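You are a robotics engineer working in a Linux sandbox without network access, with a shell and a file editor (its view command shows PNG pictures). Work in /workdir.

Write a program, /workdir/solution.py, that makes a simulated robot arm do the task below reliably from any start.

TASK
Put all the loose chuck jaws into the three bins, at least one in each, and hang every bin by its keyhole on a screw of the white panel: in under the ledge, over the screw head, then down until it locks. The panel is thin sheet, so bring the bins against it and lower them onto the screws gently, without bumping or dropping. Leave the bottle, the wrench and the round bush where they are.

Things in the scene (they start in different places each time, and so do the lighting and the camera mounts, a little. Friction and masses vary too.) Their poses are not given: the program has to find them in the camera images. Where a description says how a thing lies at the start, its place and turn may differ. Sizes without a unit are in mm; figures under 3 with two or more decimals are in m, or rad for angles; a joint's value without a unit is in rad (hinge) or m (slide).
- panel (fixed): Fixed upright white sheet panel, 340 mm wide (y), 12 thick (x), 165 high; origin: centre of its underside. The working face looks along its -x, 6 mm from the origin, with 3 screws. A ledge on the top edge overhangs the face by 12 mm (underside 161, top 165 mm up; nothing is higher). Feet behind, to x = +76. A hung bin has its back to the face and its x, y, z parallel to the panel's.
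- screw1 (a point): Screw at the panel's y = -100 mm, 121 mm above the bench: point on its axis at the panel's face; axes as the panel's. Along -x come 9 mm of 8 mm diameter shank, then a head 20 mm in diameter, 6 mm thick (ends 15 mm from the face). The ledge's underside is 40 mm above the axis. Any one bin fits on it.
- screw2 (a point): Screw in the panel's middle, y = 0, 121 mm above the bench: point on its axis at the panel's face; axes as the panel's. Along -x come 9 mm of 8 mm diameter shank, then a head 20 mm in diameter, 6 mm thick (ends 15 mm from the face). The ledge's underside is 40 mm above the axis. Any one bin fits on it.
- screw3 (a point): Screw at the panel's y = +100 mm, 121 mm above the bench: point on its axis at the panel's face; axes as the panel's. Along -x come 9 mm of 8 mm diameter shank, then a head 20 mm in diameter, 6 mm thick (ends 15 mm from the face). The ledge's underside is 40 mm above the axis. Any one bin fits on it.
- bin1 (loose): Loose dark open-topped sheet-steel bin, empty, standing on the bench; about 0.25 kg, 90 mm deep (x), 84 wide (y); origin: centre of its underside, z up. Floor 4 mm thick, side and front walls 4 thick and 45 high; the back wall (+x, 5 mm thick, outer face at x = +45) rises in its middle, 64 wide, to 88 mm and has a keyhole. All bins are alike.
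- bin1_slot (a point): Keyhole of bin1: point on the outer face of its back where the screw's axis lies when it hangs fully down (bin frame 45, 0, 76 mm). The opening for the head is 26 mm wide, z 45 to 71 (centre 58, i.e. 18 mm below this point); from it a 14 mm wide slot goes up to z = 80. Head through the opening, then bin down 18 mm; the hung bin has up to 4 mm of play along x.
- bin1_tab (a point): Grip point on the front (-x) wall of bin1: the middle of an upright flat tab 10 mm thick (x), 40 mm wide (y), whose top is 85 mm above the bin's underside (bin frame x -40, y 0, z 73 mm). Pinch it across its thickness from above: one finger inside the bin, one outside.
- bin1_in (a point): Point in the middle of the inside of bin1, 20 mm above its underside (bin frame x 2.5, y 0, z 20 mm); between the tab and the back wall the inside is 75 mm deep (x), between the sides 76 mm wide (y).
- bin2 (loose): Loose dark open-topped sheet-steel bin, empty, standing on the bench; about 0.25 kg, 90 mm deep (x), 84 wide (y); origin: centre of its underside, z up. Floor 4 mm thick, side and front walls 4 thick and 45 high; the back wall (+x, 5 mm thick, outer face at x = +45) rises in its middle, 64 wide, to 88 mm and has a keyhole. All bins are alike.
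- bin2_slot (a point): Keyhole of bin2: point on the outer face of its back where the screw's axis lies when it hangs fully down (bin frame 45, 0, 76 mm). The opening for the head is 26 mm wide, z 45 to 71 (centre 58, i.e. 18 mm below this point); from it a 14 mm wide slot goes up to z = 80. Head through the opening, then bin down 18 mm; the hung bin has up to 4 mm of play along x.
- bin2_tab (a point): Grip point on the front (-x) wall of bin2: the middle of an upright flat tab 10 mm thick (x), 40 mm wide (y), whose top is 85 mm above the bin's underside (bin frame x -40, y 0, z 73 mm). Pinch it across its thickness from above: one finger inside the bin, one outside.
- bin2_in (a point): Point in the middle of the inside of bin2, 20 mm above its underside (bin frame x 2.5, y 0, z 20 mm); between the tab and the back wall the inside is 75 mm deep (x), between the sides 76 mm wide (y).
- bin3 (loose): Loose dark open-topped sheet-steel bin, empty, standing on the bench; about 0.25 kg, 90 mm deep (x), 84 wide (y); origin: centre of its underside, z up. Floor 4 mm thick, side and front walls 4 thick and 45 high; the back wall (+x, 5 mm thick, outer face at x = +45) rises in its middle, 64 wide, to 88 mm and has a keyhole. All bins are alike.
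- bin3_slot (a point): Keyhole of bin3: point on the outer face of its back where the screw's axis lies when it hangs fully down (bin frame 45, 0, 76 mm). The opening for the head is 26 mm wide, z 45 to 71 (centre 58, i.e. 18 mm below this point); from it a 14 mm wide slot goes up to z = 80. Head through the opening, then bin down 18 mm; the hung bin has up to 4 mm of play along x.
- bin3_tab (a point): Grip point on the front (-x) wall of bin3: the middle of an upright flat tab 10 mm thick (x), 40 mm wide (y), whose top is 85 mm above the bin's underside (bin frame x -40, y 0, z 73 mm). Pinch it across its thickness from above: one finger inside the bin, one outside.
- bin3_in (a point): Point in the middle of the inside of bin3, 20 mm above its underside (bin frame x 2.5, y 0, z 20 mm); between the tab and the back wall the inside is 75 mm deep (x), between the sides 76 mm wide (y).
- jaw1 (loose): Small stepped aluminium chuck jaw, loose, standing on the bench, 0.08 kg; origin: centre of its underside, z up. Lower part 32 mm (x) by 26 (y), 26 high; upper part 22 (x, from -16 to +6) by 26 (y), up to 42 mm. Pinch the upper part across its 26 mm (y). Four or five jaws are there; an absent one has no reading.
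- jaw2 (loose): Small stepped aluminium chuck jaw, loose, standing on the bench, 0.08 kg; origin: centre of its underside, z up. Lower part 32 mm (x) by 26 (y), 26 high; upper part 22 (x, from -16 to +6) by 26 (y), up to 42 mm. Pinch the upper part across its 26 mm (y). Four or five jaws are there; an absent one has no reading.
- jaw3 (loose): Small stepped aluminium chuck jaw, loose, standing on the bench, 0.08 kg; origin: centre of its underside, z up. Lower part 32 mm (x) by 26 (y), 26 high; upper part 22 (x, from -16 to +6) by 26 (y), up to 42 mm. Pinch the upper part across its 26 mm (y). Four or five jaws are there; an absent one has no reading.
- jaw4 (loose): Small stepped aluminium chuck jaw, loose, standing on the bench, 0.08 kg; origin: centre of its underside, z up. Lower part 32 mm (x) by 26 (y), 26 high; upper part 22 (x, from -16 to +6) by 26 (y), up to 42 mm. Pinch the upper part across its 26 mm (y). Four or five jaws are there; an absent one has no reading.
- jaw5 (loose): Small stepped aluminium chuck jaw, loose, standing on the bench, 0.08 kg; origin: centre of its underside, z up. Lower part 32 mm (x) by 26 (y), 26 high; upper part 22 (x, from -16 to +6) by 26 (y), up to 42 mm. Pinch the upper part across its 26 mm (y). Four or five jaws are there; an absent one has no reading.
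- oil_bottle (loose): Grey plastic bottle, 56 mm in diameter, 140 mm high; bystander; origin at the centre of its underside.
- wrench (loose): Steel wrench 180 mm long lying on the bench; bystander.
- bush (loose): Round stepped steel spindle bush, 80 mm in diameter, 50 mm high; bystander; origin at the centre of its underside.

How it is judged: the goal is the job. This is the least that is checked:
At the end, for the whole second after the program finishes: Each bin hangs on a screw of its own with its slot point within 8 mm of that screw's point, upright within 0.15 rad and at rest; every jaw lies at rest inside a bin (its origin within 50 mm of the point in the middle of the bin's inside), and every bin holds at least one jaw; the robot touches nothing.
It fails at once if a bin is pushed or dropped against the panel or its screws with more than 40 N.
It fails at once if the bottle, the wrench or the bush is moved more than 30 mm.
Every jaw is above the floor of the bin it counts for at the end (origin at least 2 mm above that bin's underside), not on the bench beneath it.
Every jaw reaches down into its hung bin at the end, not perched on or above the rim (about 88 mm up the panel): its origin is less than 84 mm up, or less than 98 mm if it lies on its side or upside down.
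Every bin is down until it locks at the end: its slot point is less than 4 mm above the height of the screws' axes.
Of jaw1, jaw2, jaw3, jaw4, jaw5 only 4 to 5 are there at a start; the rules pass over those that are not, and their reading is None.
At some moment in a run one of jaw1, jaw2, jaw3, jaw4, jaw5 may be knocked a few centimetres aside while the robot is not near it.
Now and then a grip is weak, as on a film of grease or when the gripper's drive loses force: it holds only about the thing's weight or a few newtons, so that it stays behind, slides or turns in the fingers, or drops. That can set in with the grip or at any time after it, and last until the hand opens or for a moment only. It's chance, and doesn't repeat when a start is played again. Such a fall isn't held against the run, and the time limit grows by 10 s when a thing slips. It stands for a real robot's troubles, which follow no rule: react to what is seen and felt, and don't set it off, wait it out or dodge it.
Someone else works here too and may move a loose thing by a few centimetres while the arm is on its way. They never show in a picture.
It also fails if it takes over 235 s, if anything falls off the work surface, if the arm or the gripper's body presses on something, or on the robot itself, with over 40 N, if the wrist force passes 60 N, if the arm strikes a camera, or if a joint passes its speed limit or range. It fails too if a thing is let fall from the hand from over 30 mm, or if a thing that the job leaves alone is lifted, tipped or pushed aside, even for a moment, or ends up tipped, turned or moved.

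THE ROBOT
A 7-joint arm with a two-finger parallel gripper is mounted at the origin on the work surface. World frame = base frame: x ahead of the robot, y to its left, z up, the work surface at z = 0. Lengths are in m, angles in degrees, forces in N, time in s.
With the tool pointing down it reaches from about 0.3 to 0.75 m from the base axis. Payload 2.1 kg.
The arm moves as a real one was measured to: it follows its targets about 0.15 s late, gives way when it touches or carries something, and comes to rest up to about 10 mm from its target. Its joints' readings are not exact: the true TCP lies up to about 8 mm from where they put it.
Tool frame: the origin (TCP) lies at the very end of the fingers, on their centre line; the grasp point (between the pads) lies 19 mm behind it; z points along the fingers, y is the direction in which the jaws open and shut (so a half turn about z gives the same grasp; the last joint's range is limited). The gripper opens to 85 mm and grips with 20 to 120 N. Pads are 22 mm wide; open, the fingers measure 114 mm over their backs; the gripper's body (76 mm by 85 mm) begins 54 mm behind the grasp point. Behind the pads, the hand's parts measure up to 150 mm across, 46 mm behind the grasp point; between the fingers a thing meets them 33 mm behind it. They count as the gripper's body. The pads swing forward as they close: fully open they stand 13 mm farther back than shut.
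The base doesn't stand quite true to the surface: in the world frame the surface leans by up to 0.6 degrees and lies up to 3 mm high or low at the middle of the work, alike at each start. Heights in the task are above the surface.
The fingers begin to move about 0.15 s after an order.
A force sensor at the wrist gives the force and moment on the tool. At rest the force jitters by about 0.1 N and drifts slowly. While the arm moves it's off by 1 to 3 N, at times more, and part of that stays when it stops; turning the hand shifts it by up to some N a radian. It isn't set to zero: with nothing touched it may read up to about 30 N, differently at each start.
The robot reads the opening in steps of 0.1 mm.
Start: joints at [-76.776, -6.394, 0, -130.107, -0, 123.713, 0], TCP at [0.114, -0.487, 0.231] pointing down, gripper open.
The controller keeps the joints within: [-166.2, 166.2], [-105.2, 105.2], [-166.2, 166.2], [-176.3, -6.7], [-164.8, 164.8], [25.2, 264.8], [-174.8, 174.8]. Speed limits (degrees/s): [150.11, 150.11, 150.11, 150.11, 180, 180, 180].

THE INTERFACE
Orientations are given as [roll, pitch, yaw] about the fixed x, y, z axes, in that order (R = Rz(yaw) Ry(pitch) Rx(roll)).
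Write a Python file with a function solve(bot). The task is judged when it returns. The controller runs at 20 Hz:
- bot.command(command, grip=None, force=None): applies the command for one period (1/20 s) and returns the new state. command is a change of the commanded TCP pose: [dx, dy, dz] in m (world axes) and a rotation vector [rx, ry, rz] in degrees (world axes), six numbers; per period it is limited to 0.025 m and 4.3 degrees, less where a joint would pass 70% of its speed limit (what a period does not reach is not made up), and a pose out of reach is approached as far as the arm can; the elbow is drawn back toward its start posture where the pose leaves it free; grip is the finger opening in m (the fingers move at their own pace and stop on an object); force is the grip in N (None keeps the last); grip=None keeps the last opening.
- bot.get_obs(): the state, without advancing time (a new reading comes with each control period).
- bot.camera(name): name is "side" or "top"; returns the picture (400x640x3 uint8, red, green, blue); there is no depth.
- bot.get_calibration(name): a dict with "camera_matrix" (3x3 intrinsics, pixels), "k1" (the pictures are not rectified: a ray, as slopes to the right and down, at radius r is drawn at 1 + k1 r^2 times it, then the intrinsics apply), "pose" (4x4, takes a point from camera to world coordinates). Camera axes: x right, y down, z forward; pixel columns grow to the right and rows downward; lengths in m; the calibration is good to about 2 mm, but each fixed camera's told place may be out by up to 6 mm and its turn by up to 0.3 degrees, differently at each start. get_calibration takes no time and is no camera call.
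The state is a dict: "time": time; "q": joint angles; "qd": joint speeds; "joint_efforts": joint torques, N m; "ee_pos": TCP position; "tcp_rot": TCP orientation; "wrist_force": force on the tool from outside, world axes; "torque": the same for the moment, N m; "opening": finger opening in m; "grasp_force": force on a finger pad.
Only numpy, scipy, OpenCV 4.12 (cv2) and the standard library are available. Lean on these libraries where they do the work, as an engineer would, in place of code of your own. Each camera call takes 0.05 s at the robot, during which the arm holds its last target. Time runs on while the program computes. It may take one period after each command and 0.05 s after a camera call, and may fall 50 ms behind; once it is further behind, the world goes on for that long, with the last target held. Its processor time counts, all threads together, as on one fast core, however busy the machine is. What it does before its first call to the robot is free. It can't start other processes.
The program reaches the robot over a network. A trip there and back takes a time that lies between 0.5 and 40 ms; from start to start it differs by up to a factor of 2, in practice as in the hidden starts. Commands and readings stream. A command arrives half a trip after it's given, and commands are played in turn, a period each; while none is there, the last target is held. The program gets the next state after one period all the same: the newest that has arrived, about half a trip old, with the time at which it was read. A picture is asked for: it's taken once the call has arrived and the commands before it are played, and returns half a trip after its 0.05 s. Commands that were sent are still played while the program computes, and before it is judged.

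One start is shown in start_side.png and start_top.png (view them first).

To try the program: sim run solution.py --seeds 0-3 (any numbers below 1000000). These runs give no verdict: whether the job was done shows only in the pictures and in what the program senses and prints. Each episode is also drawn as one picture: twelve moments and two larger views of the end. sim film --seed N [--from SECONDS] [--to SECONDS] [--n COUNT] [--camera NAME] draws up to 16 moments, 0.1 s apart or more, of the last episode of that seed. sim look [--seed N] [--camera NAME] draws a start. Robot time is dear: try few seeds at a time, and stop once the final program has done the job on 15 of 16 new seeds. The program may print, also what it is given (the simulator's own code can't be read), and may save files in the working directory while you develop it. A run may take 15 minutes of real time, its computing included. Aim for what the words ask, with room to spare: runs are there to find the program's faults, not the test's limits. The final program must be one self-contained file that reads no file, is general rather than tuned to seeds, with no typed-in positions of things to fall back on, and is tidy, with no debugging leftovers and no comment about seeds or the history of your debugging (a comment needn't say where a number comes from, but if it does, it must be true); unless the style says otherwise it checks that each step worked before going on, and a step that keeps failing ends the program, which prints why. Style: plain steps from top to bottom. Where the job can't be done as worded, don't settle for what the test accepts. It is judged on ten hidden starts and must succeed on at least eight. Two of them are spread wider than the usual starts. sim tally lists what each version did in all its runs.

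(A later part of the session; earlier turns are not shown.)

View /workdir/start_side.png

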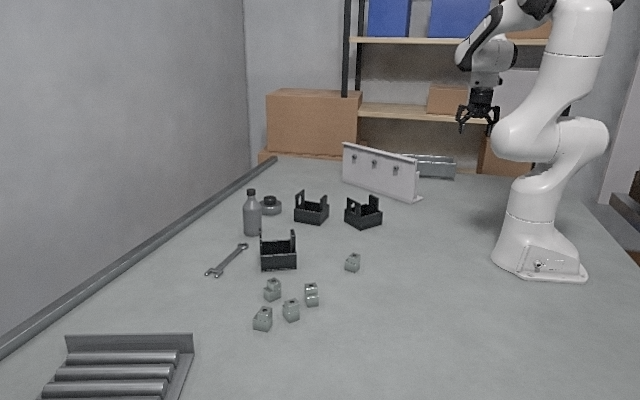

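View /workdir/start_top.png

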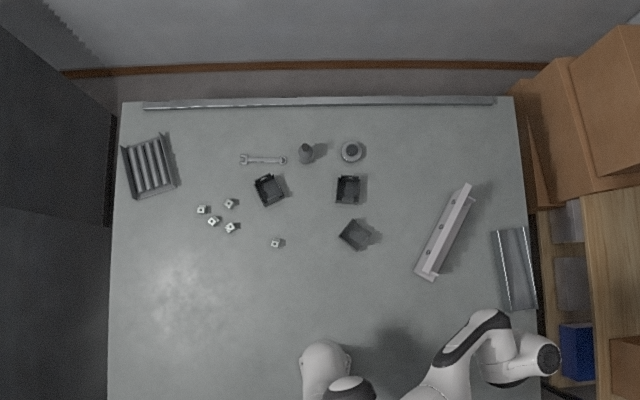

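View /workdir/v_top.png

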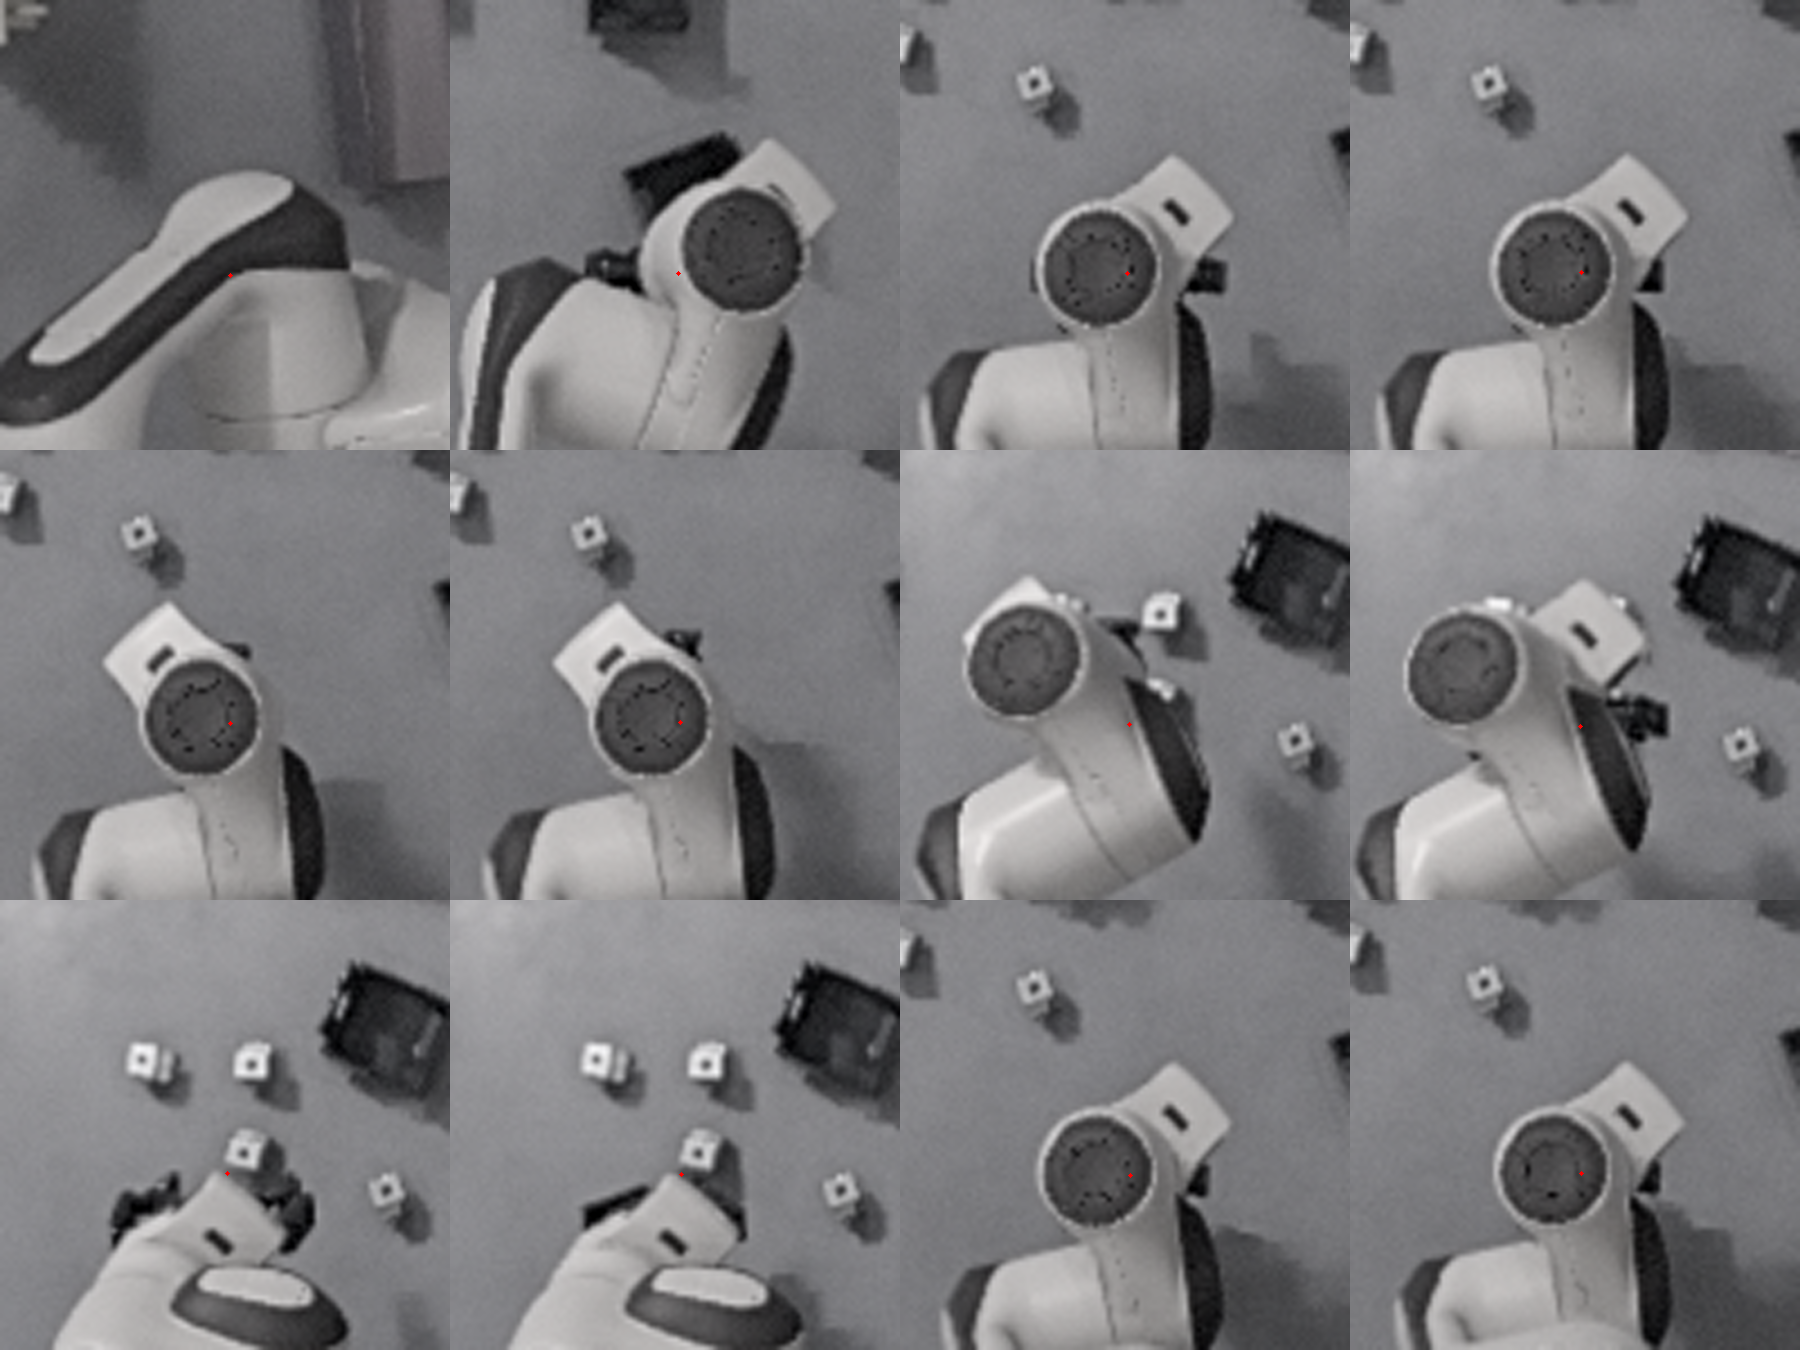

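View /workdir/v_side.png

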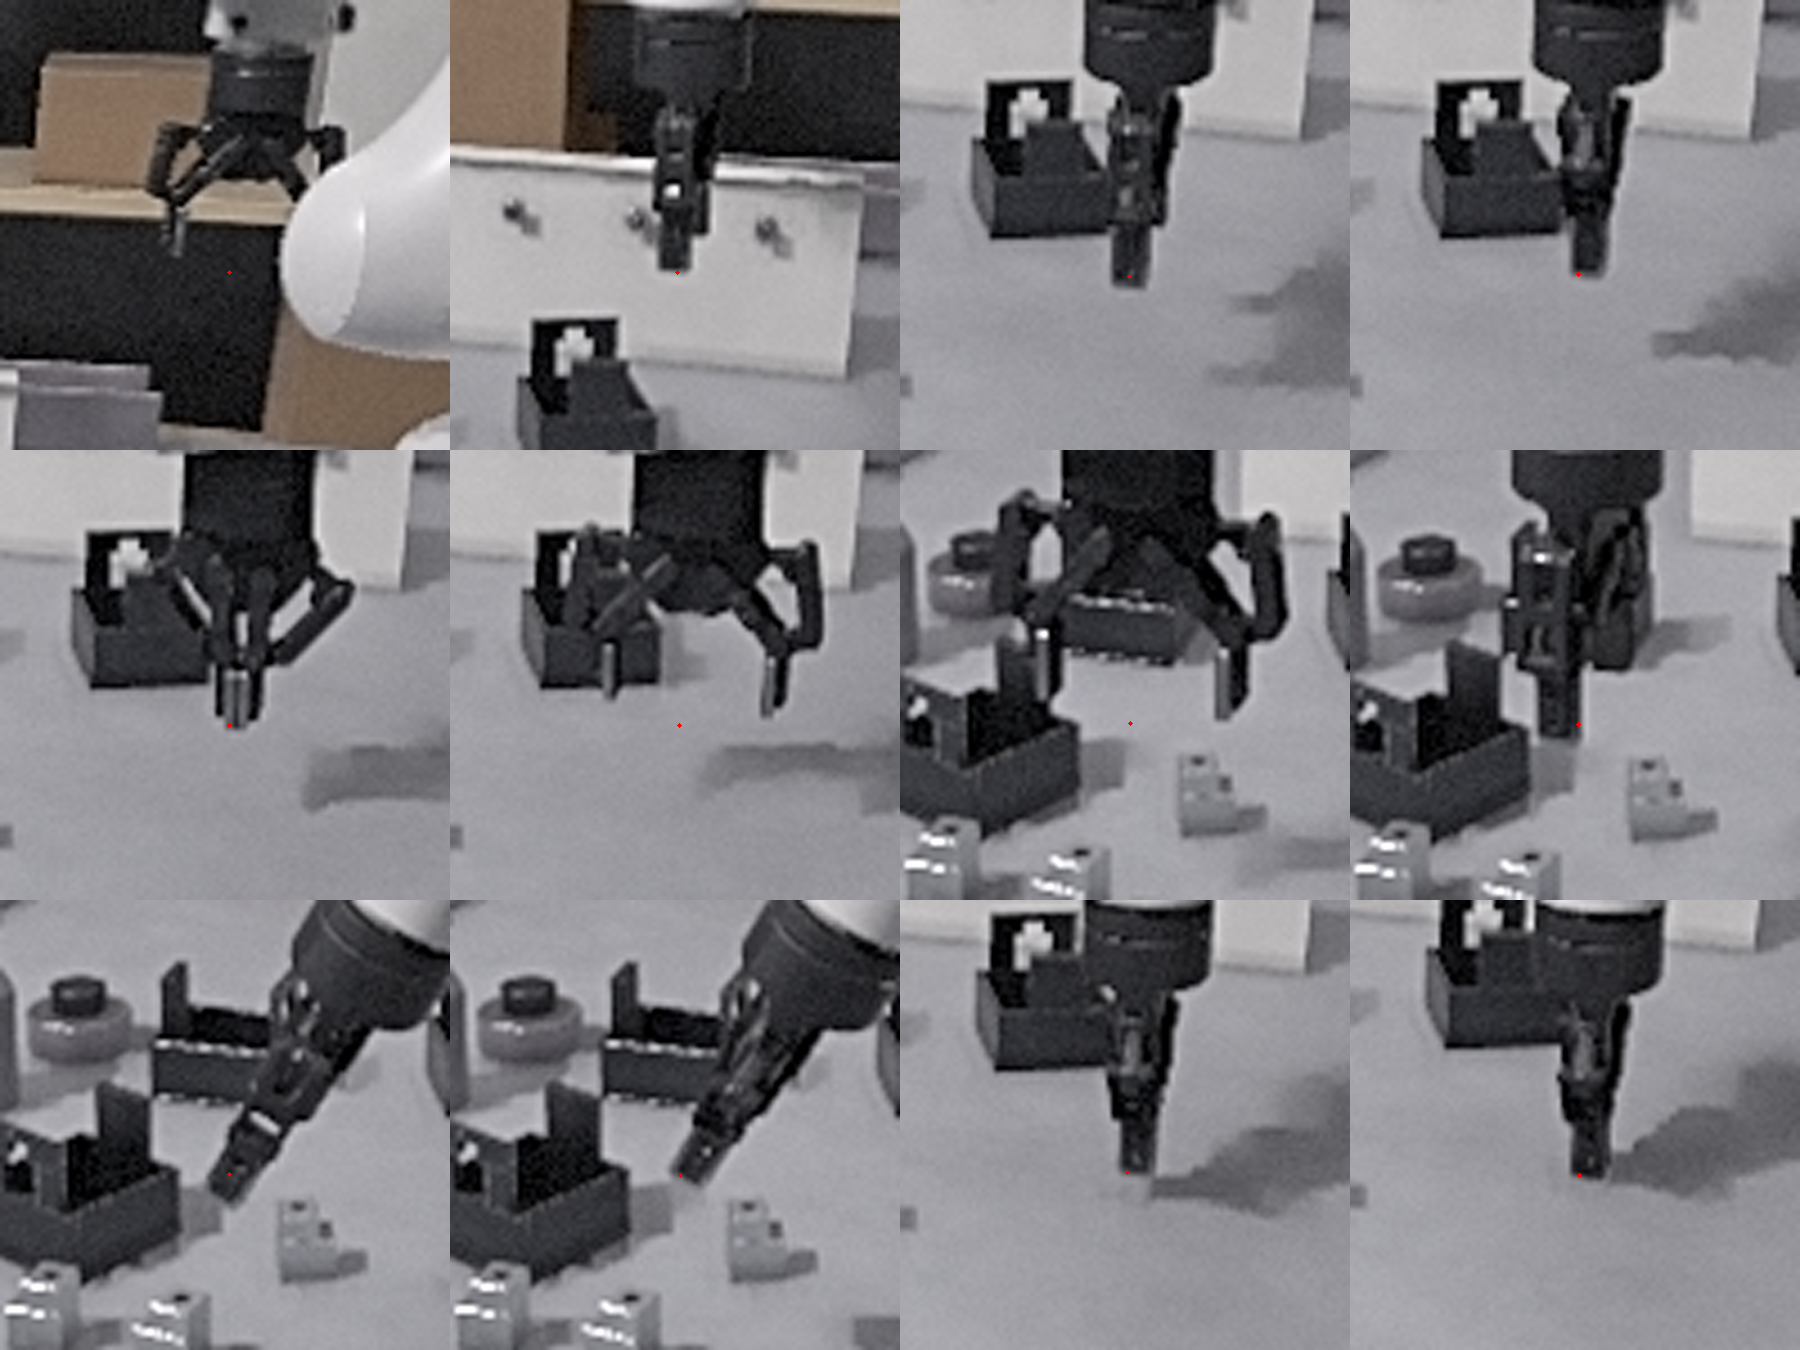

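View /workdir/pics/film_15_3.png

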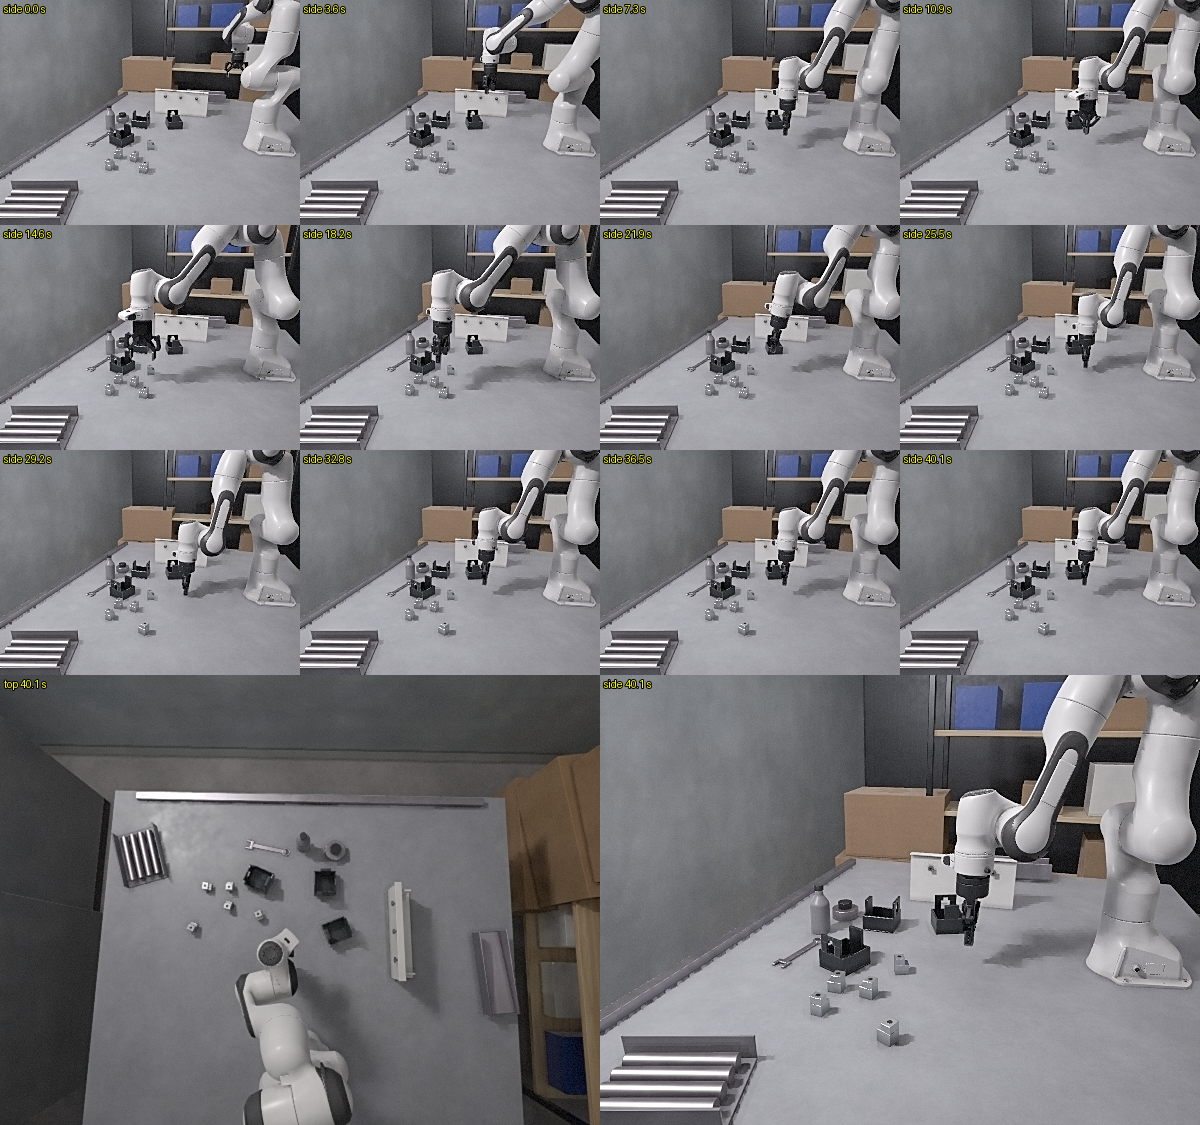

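```bash
cd /workdir; cat > kin.py <<'E'
import numpy as np
from scipy.spatial.transform import Rotation as Ro
DH=[(0,.333,0),(0,0,-90),(0,.316,90),(.0825,0,90),(-.0825,.384,-90),(0,0,90),(.088,0,90)]
def fk(q,L=.107+.17):
    T=np.eye(4);Z=[];O=[]
    for (a,d,al),t in zip(DH,np.radians(q)):
        ca,sa=np.cos(np.radians(al)),np.sin(np.radians(al));c,s=np.cos(t),np.sin(t)
        T=T@np.array([[c,-s,0,a],[s*ca,c*ca,-sa,-d*sa],[s*sa,c*sa,ca,d*ca],[0,0,0,1]])
        Z.append(T[:3,2]);O.append(T[:3,3])
    p=T[:3,3]+L*T[:3,2];Z=np.array(Z);O=np.array(O)
    return p,T[:3,:3],np.vstack([np.cross(Z,p-O).T,Z.T])
E
cat > a1.py <<'E'
import pickle,cv2
from kin import *
np.set_printoptions(precision=2,suppress=True,linewidth=170)
log,shots,cal=pickle.load(open('exp1.pk','rb'))
for l in log[::150]:
    p,R,J=fk(l['q'],0);print(R.T@(l['ee_pos']-p)*1e3,(Ro.from_matrix(R).inv()*Ro.from_euler('xyz',l['tcp_rot'],degrees=True)).as_rotvec(degrees=True))
L=(R.T@(l['ee_pos']-p))[2]
E=[];V=[];T=[]
for i,l in enumerate(log):
    p,R,J=fk(l['q'],L)
    c=log[max(i-3,0)]
    e=np.r_[c['cp']-l['ee_pos'],(Ro.from_rotvec(c['cR'])*Ro.from_euler('xyz',l['tcp_rot'],degrees=True).inv()).as_rotvec()]
    dq=np.linalg.pinv(J)@e
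    Jf=fk(l['q'],.107)[2]
    K=Jf.T@np.diag([750]*3+[15]*3)@Jf+np.diag([40,30,50,25,35,25,10])
    E.append(np.degrees(dq));V.append(l['qd']);T.append(K@dq)
E,V,T=map(np.array,(E,V,T));Q=np.array([l['q'] for l in log])
im=np.full((7*200,len(log)*2+50,3),255,np.uint8)
for j in range(7):
    y=j*200+100;cv2.line(im,(0,y),(im.shape[1],y),(0,0,0))
    for A,s,c in((E,40,(255,0,0)),(np.arcsinh(V),18,(0,0,255)),(T,30,(0,160,0))):
        cv2.polylines(im,[np.c_[np.arange(len(log))*2,y-np.clip(A[:,j]*s,-99,99)].astype(np.int32)],False,c)
cv2.imwrite('p.png',im)
for j in range(7):
    m=(abs(V[:,j])>.5)&(abs(V[:,j])<8)
    print(j+1,[np.percentile(A[m&(V[:,j]*s>0),j],[25,50,75]) for A in (E,T) for s in(1,-1)])
E
python3 a1.py
```

View /workdir/p.png

```text
[  0.   -0.  280.4] [0. 0. 0.]
[ -0.   -0.  280.4] [ 0. -0.  0.]
[  0.   -0.  280.4] [0. 0. 0.]
[ -0.   -0.  280.4] [ 0. -0.  0.]
[ -0.   -0.  280.4] [ 0. -0. -0.]
1 [array([-0.01,  0.26,  0.53]), array([-0.33, -0.06,  0.1 ]), array([0.2 , 0.44, 0.94]), array([-0.24, -0.08,  0.18])]
2 [array([0.94, 1.05, 1.19]), array([-1.92, -1.49, -1.24]), array([0.83, 0.92, 0.93]), array([-2.99, -2.56, -2.06])]
3 [array([-0.3 ,  0.27,  0.41]), array([-0.36, -0.22,  0.09]), array([0.09, 0.29, 0.58]), array([-0.27,  0.17,  0.74])]
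4 [array([0.17, 0.47, 0.69]), array([-0.9 , -0.65, -0.28]), array([1.07, 1.23, 1.38]), array([-0.82, -0.53, -0.3 ])]
5 [array([0.79, 1.13, 1.65]), array([-1.57, -0.89, -0.86]), array([0.59, 0.98, 1.08]), array([-1.27, -1.02, -0.58])]
6 [array([1.71, 1.79, 1.88]), array([-1.57, -1.03, -0.63]), array([1.03, 1.04, 1.05]), array([-0.8 , -0.71, -0.68])]
7 [array([1.35, 1.39, 1.69]), array([-1.73, -1.64, -1.16]), array([0.34, 0.43, 0.47]), array([-0.55, -0.37, -0.35])]
```

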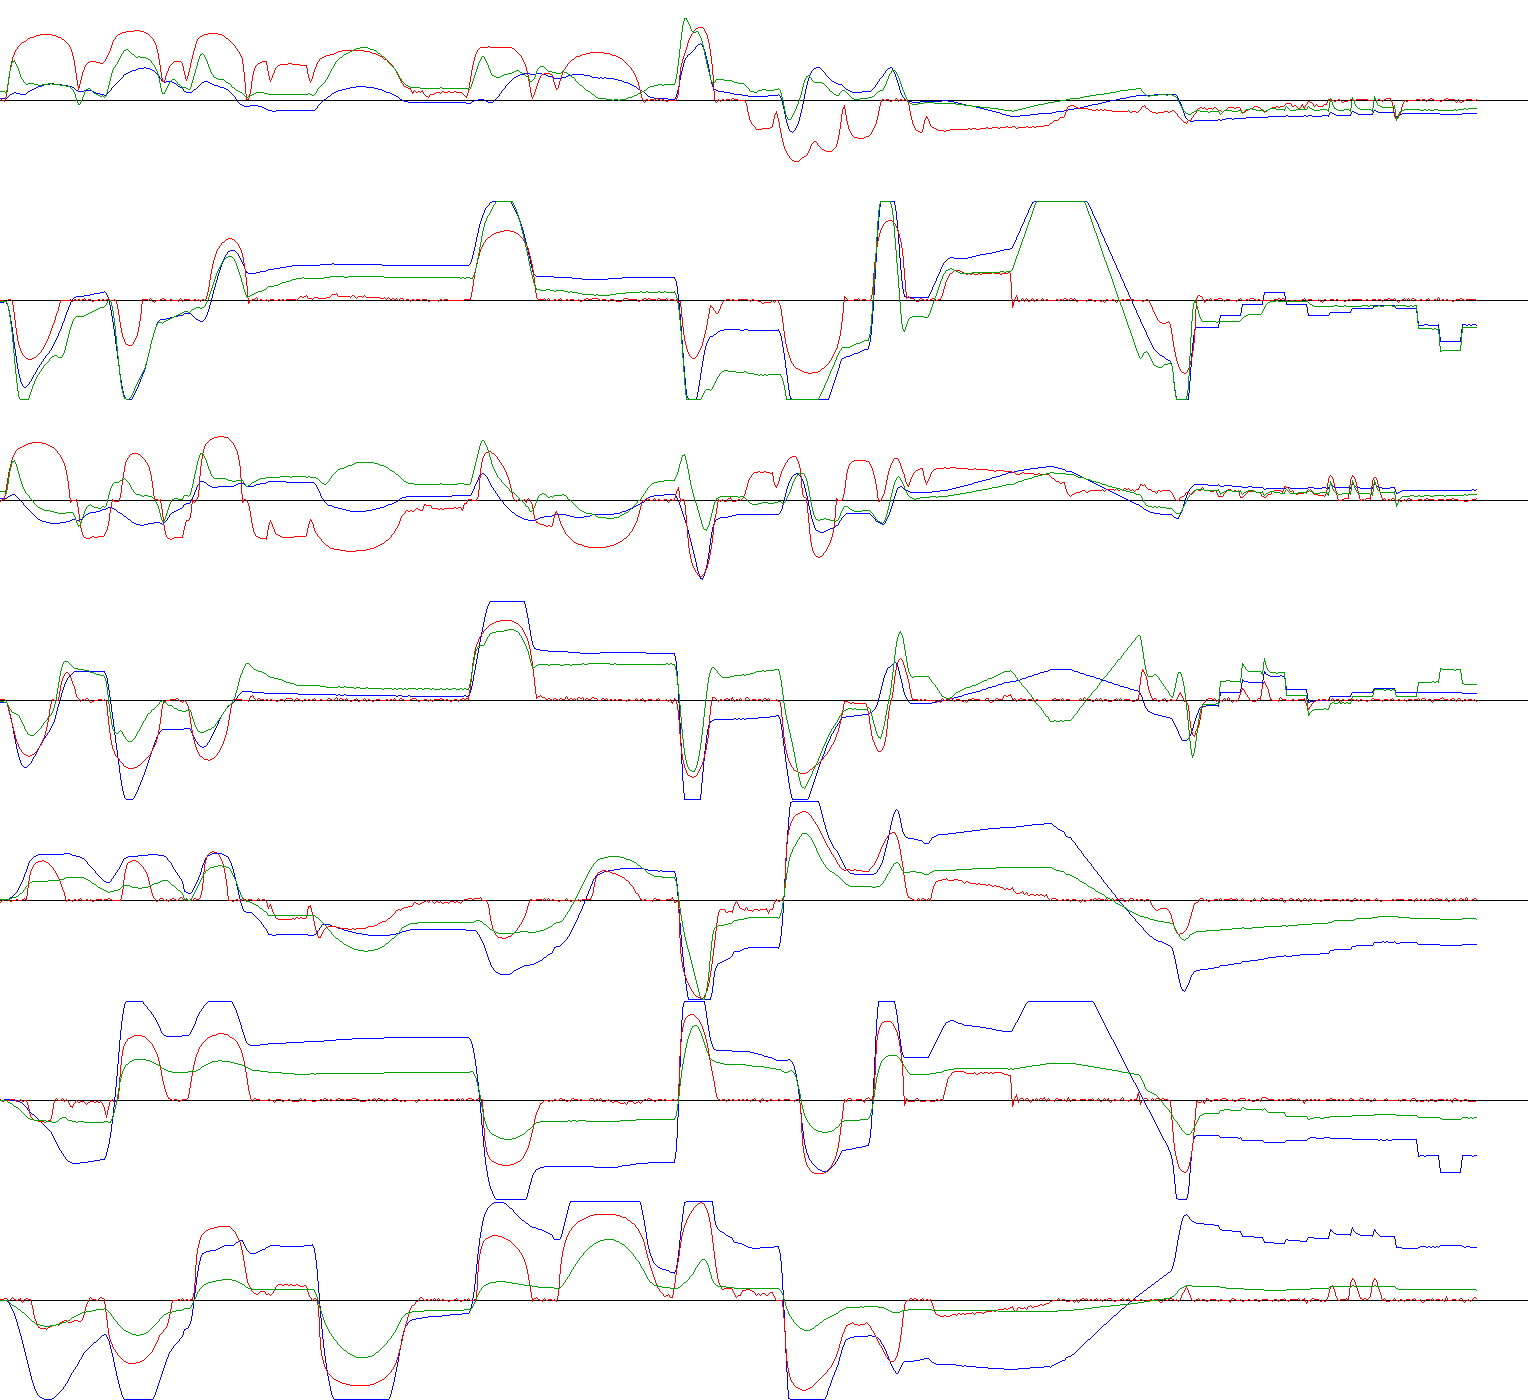

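```bash
cd /workdir; cat > exp2.py <<'E'
import numpy as np, cv2, pickle
from scipy.spatial.transform import Rotation as Ro
DH=[(0,.333,0),(0,0,-90),(0,.316,90),(.0825,0,90),(-.0825,.384,-90),(0,0,90),(.088,0,90)]
def fk(q,L=.2804):
    T=np.eye(4);Z=[];O=[]
    for (a,d,al),t in zip(DH,np.radians(q)):
        ca,sa=np.cos(np.radians(al)),np.sin(np.radians(al));c,s=np.cos(t),np.sin(t)
        T=T@np.array([[c,-s,0,a],[s*ca,c*ca,-sa,-d*sa],[s*sa,c*sa,ca,d*ca],[0,0,0,1]])
        Z.append(T[:3,2]);O.append(T[:3,3])
    p=T[:3,3]+L*T[:3,2];Z=np.array(Z);O=np.array(O)
    return p,T[:3,:3],np.vstack([np.cross(Z,p-O).T,Z.T])
FR=np.array([.4,1.2,.4,.9,.9,.85,.38])
def solve(bot):
    np.set_printoptions(precision=1,suppress=True,linewidth=200)
    log=[];shots=[]
    o=bot.get_obs()
    R=Ro.from_euler('xyz',o['tcp_rot'],degrees=True)
    S=dict(p=o['ee_pos'].copy(),R=R,cp=o['ee_pos'].copy(),cR=R,I=np.zeros(6),o=o,h=[(o['ee_pos'].copy(),R)]*4,g=(0,1,0))
    def step(p,R,grip=None):
        o=S['o'];h=S['h'];h.append((p,R));a,eps,ki=S['g']
        pd,Rd=h[-4]
        e=np.r_[pd-o['ee_pos'],(Rd*Ro.from_euler('xyz',o['tcp_rot'],degrees=True).inv()).as_rotvec()]
        J=fk(o['q'])[2];Jf=fk(o['q'],.107)[2]
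        K=Jf.T@np.diag([750]*3+[15]*3)@Jf+np.diag([40,30,50,25,35,25,10])
        dq=np.linalg.pinv(J)@e
        fast=np.linalg.norm(p-pd)>.009 or (R*Rd.inv()).magnitude()>.03
        if fast:S['I']*=.9
        else:S['I']+=ki*np.clip(e,-np.r_[[.003]*3,[.01]*3],np.r_[[.003]*3,[.01]*3])
        u=S['I']+J@np.linalg.solve(K,a*FR*np.clip(dq/np.radians(eps),-1,1))
        cp=p+u[:3];cR=Ro.from_rotvec(u[3:])*R
        o=bot.command(np.r_[cp-S['cp'],(cR*S['cR'].inv()).as_rotvec(degrees=True)],grip)
        S.update(p=p,R=R,cp=cp,cR=cR,o=o)
        log.append(dict(o,p=p,R=R.as_rotvec(),cp=cp.copy(),cR=cR.as_rotvec(),e=e));return o
    def wait(n,grip=None):
        for i in range(n): o=step(S['p'],S['R'],grip)
    def move(p,yaw,v=.3,w=24):
        p=np.array(p,float);R=Ro.from_euler('xyz',[180,0,yaw],degrees=True)
        p0,R0=S['p'],S['R'];rv=(R*R0.inv()).as_rotvec()
        n=int(max(np.linalg.norm(p-p0)/v,np.degrees(np.linalg.norm(rv))/75)*1.5*20)+4
        for i in range(1,n+1):
            s=i/n;s=s*s*(3-2*s);step(p0+s*(p-p0),Ro.from_rotvec(rv*s)*R0,0.0)
        wait(w)
        E=np.array([l['e'] for l in log[-w:]])
        print(p*1e3,np.linalg.norm(E[3::2,:3],axis=1)*1e3,np.degrees(np.linalg.norm(E[3::2,3:],axis=1)))
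    def shot():
        shots.append(dict(o=bot.get_obs(),top=bot.camera('top'),side=bot.camera('side')))
    shot()
    move([.35,-.3,.25],-40,w=4)
    for g in((0,1,.25),(.7,.25,.12),(.9,.15,.2)):
        S['g']=g;print(g)
        move([.4,-.15,.19],0);shot()
        move([.404,-.15,.19],0)
        move([.404,-.15,.186],0)
        move([.404,-.18,.186],0,.03)
        move([.5,.25,.15],40);shot()
        move([.5,.25,.08],40,.1);shot()
        move([.5,.25,.19],40,w=4)
    pickle.dump((log,shots,{n:bot.get_calibration(n) for n in('top','side')}),open('exp2.pk','wb'))
E
time sim run exp2.py --seeds 0
```

```text
seed 0: ran (51.59 s, 0.08 s of it while the program computed)
  peaks (forces smoothed over 0.04 s; joint_speed as a share of its limit): {'wrist_N': 1.68, 'joint_speed': 0.18}; upsets: ['jaw1 knocked at 41.4 s']
  printed:
    [ 350. -300.  250.] [4.2] [1.7]
    (0, 1, 0.25)
    [ 400. -150.  190.] [3.  2.4 1.5 1.8 2.5 2.3 1.2 0.3 1.3 1.7 1.6] [2.4 1.7 1.2 0.9 0.8 0.7 0.6 0.6 0.6 0.7 0.7]
    [ 404. -150.  190.] [4.4 4.4 3.8 2.2 2.1 3.7 4.3 4.2 4.2 4.2 4.1] [0.8 0.9 1.  0.7 0.4 0.2 0.1 0.2 0.2 0.2 0.1]
    [ 404. -150.  186.] [2.8 1.1 2.7 3.2 3.1 2.9 2.6 2.4 2.2 2.  1.9] [0.1 0.2 0.4 0.4 0.4 0.4 0.3 0.2 0.2 0.2 0.1]
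    [ 404. -180.  186.] [0.7 0.9 1.  1.  0.9 0.5 0.3 0.3 0.4 0.3 0.3] [0.3 0.4 0.4 0.4 0.4 0.3 0.2 0.2 0.2 0.2 0.2]
    [500. 250. 150.] [3.7 3.7 3.4 3.4 3.  2.  1.6 2.1 2.1 1.9 2.4] [1.3 1.1 0.8 0.5 0.2 0.3 0.5 0.5 0.5 0.6 0.7]
    [500. 250.  80.] [2.7 2.4 2.4 2.6 2.7 2.8 2.9 3.1 3.3 3.3 3.3] [0.5 0.  0.3 0.5 0.5 0.5 0.5 0.5 0.6 0.6 0.6]
    [500. 250. 190.] [4.7] [1.3]
    (0.7, 0.25, 0.12)
    [ 400. -150.  190.] [2.3 2.4 1.6 1.  0.7 0.7 0.6 0.6 0.9 0.9 0.4] [0.4 0.3 0.3 0.4 0.4 0.3 0.2 0.2 0.2 0.3 0.1]
    [ 404. -150.  190.] [2.7 2.5 2.1 1.  0.8 0.8 0.2 0.6 0.2 0.4 0.6] [0.3 0.3 0.3 0.2 0.1 0.2 0.1 0.1 0.  0.1 0.2]
    [ 404. -150.  186.] [2.4 0.6 2.  2.  2.  2.  1.9 1.9 1.9 1.7 1.5] [0.1 0.1 0.1 0.1 0.1 0.1 0.1 0.1 0.  0.  0. ]
    [ 404. -180.  186.] [1.5 1.4 1.2 1.  0.9 0.8 0.9 0.9 0.9 0.9 0.8] [0.1 0.1 0.1 0.1 0.1 0.1 0.1 0.1 0.1 0.  0. ]
    [500. 250. 150.] [2.5 2.  1.6 1.9 1.9 1.8 1.9 2.1 2.3 2.3 1.9] [0.5 0.3 0.2 0.1 0.1 0.2 0.2 0.3 0.3 0.4 0.3]
    [500. 250.  80.] [2.  1.8 1.8 1.8 1.8 1.8 1.7 1.5 1.2 0.9 0.8] [0.4 0.3 0.2 0.2 0.2 0.2 0.1 0.1 0.1 0.1 0.1]
    [500. 250. 190.] [5.] [0.8]
    (0.9, 0.15, 0.2)
    [ 400. -150.  190.] [2.5 3.1 1.8 2.2 2.2 0.6 2.1 1.5 1.  1.5 0.8] [0.1 0.1 0.1 0.2 0.1 0.2 0.2 0.1 0.3 0.1 0.1]
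    [ 404. -150.  190.] [2.1 1.6 2.6 2.3 2.7 2.6 2.  1.9 1.7 0.3 1.4] [0.4 0.2 0.2 0.3 0.3 0.3 0.3 0.1 0.2 0.2 0.2]
    [ 404. -150.  186.] [2.5 1.  2.7 2.2 1.5 1.6 1.5 0.9 0.5 0.4 0.3] [0.2 0.2 0.1 0.2 0.3 0.3 0.3 0.2 0.1 0.1 0.1]
    [ 404. -180.  186.] [1.6 1.7 1.6 1.4 1.1 0.7 0.8 1.1 1.2 1.1 1. ] [0.3 0.3 0.3 0.3 0.3 0.2 0.2 0.2 0.1 0.1 0.1]
    [500. 250. 150.] [2.5 2.5 2.6 3.2 2.9 2.  1.2 0.5 1.2 1.6 1.5] [0.3 0.2 0.2 0.2 0.3 0.3 0.3 0.3 0.2 0.2 0.2]
    [500. 250.  80.] [2.1 2.1 2.1 1.9 1.5 1.7 1.9 1.5 0.9 0.7 0.6] [0.1 0.1 0.1 0.1 0.1 0.2 0.3 0.2 0.1 0.1 0.1]
    [500. 250. 190.] [5.1] [0.4]
seed 0 drawn, picture: /workdir/pics/film_16_0.png
1 run

real	1m23.950s
user	0m0.039s
sys	0m0.011s
```

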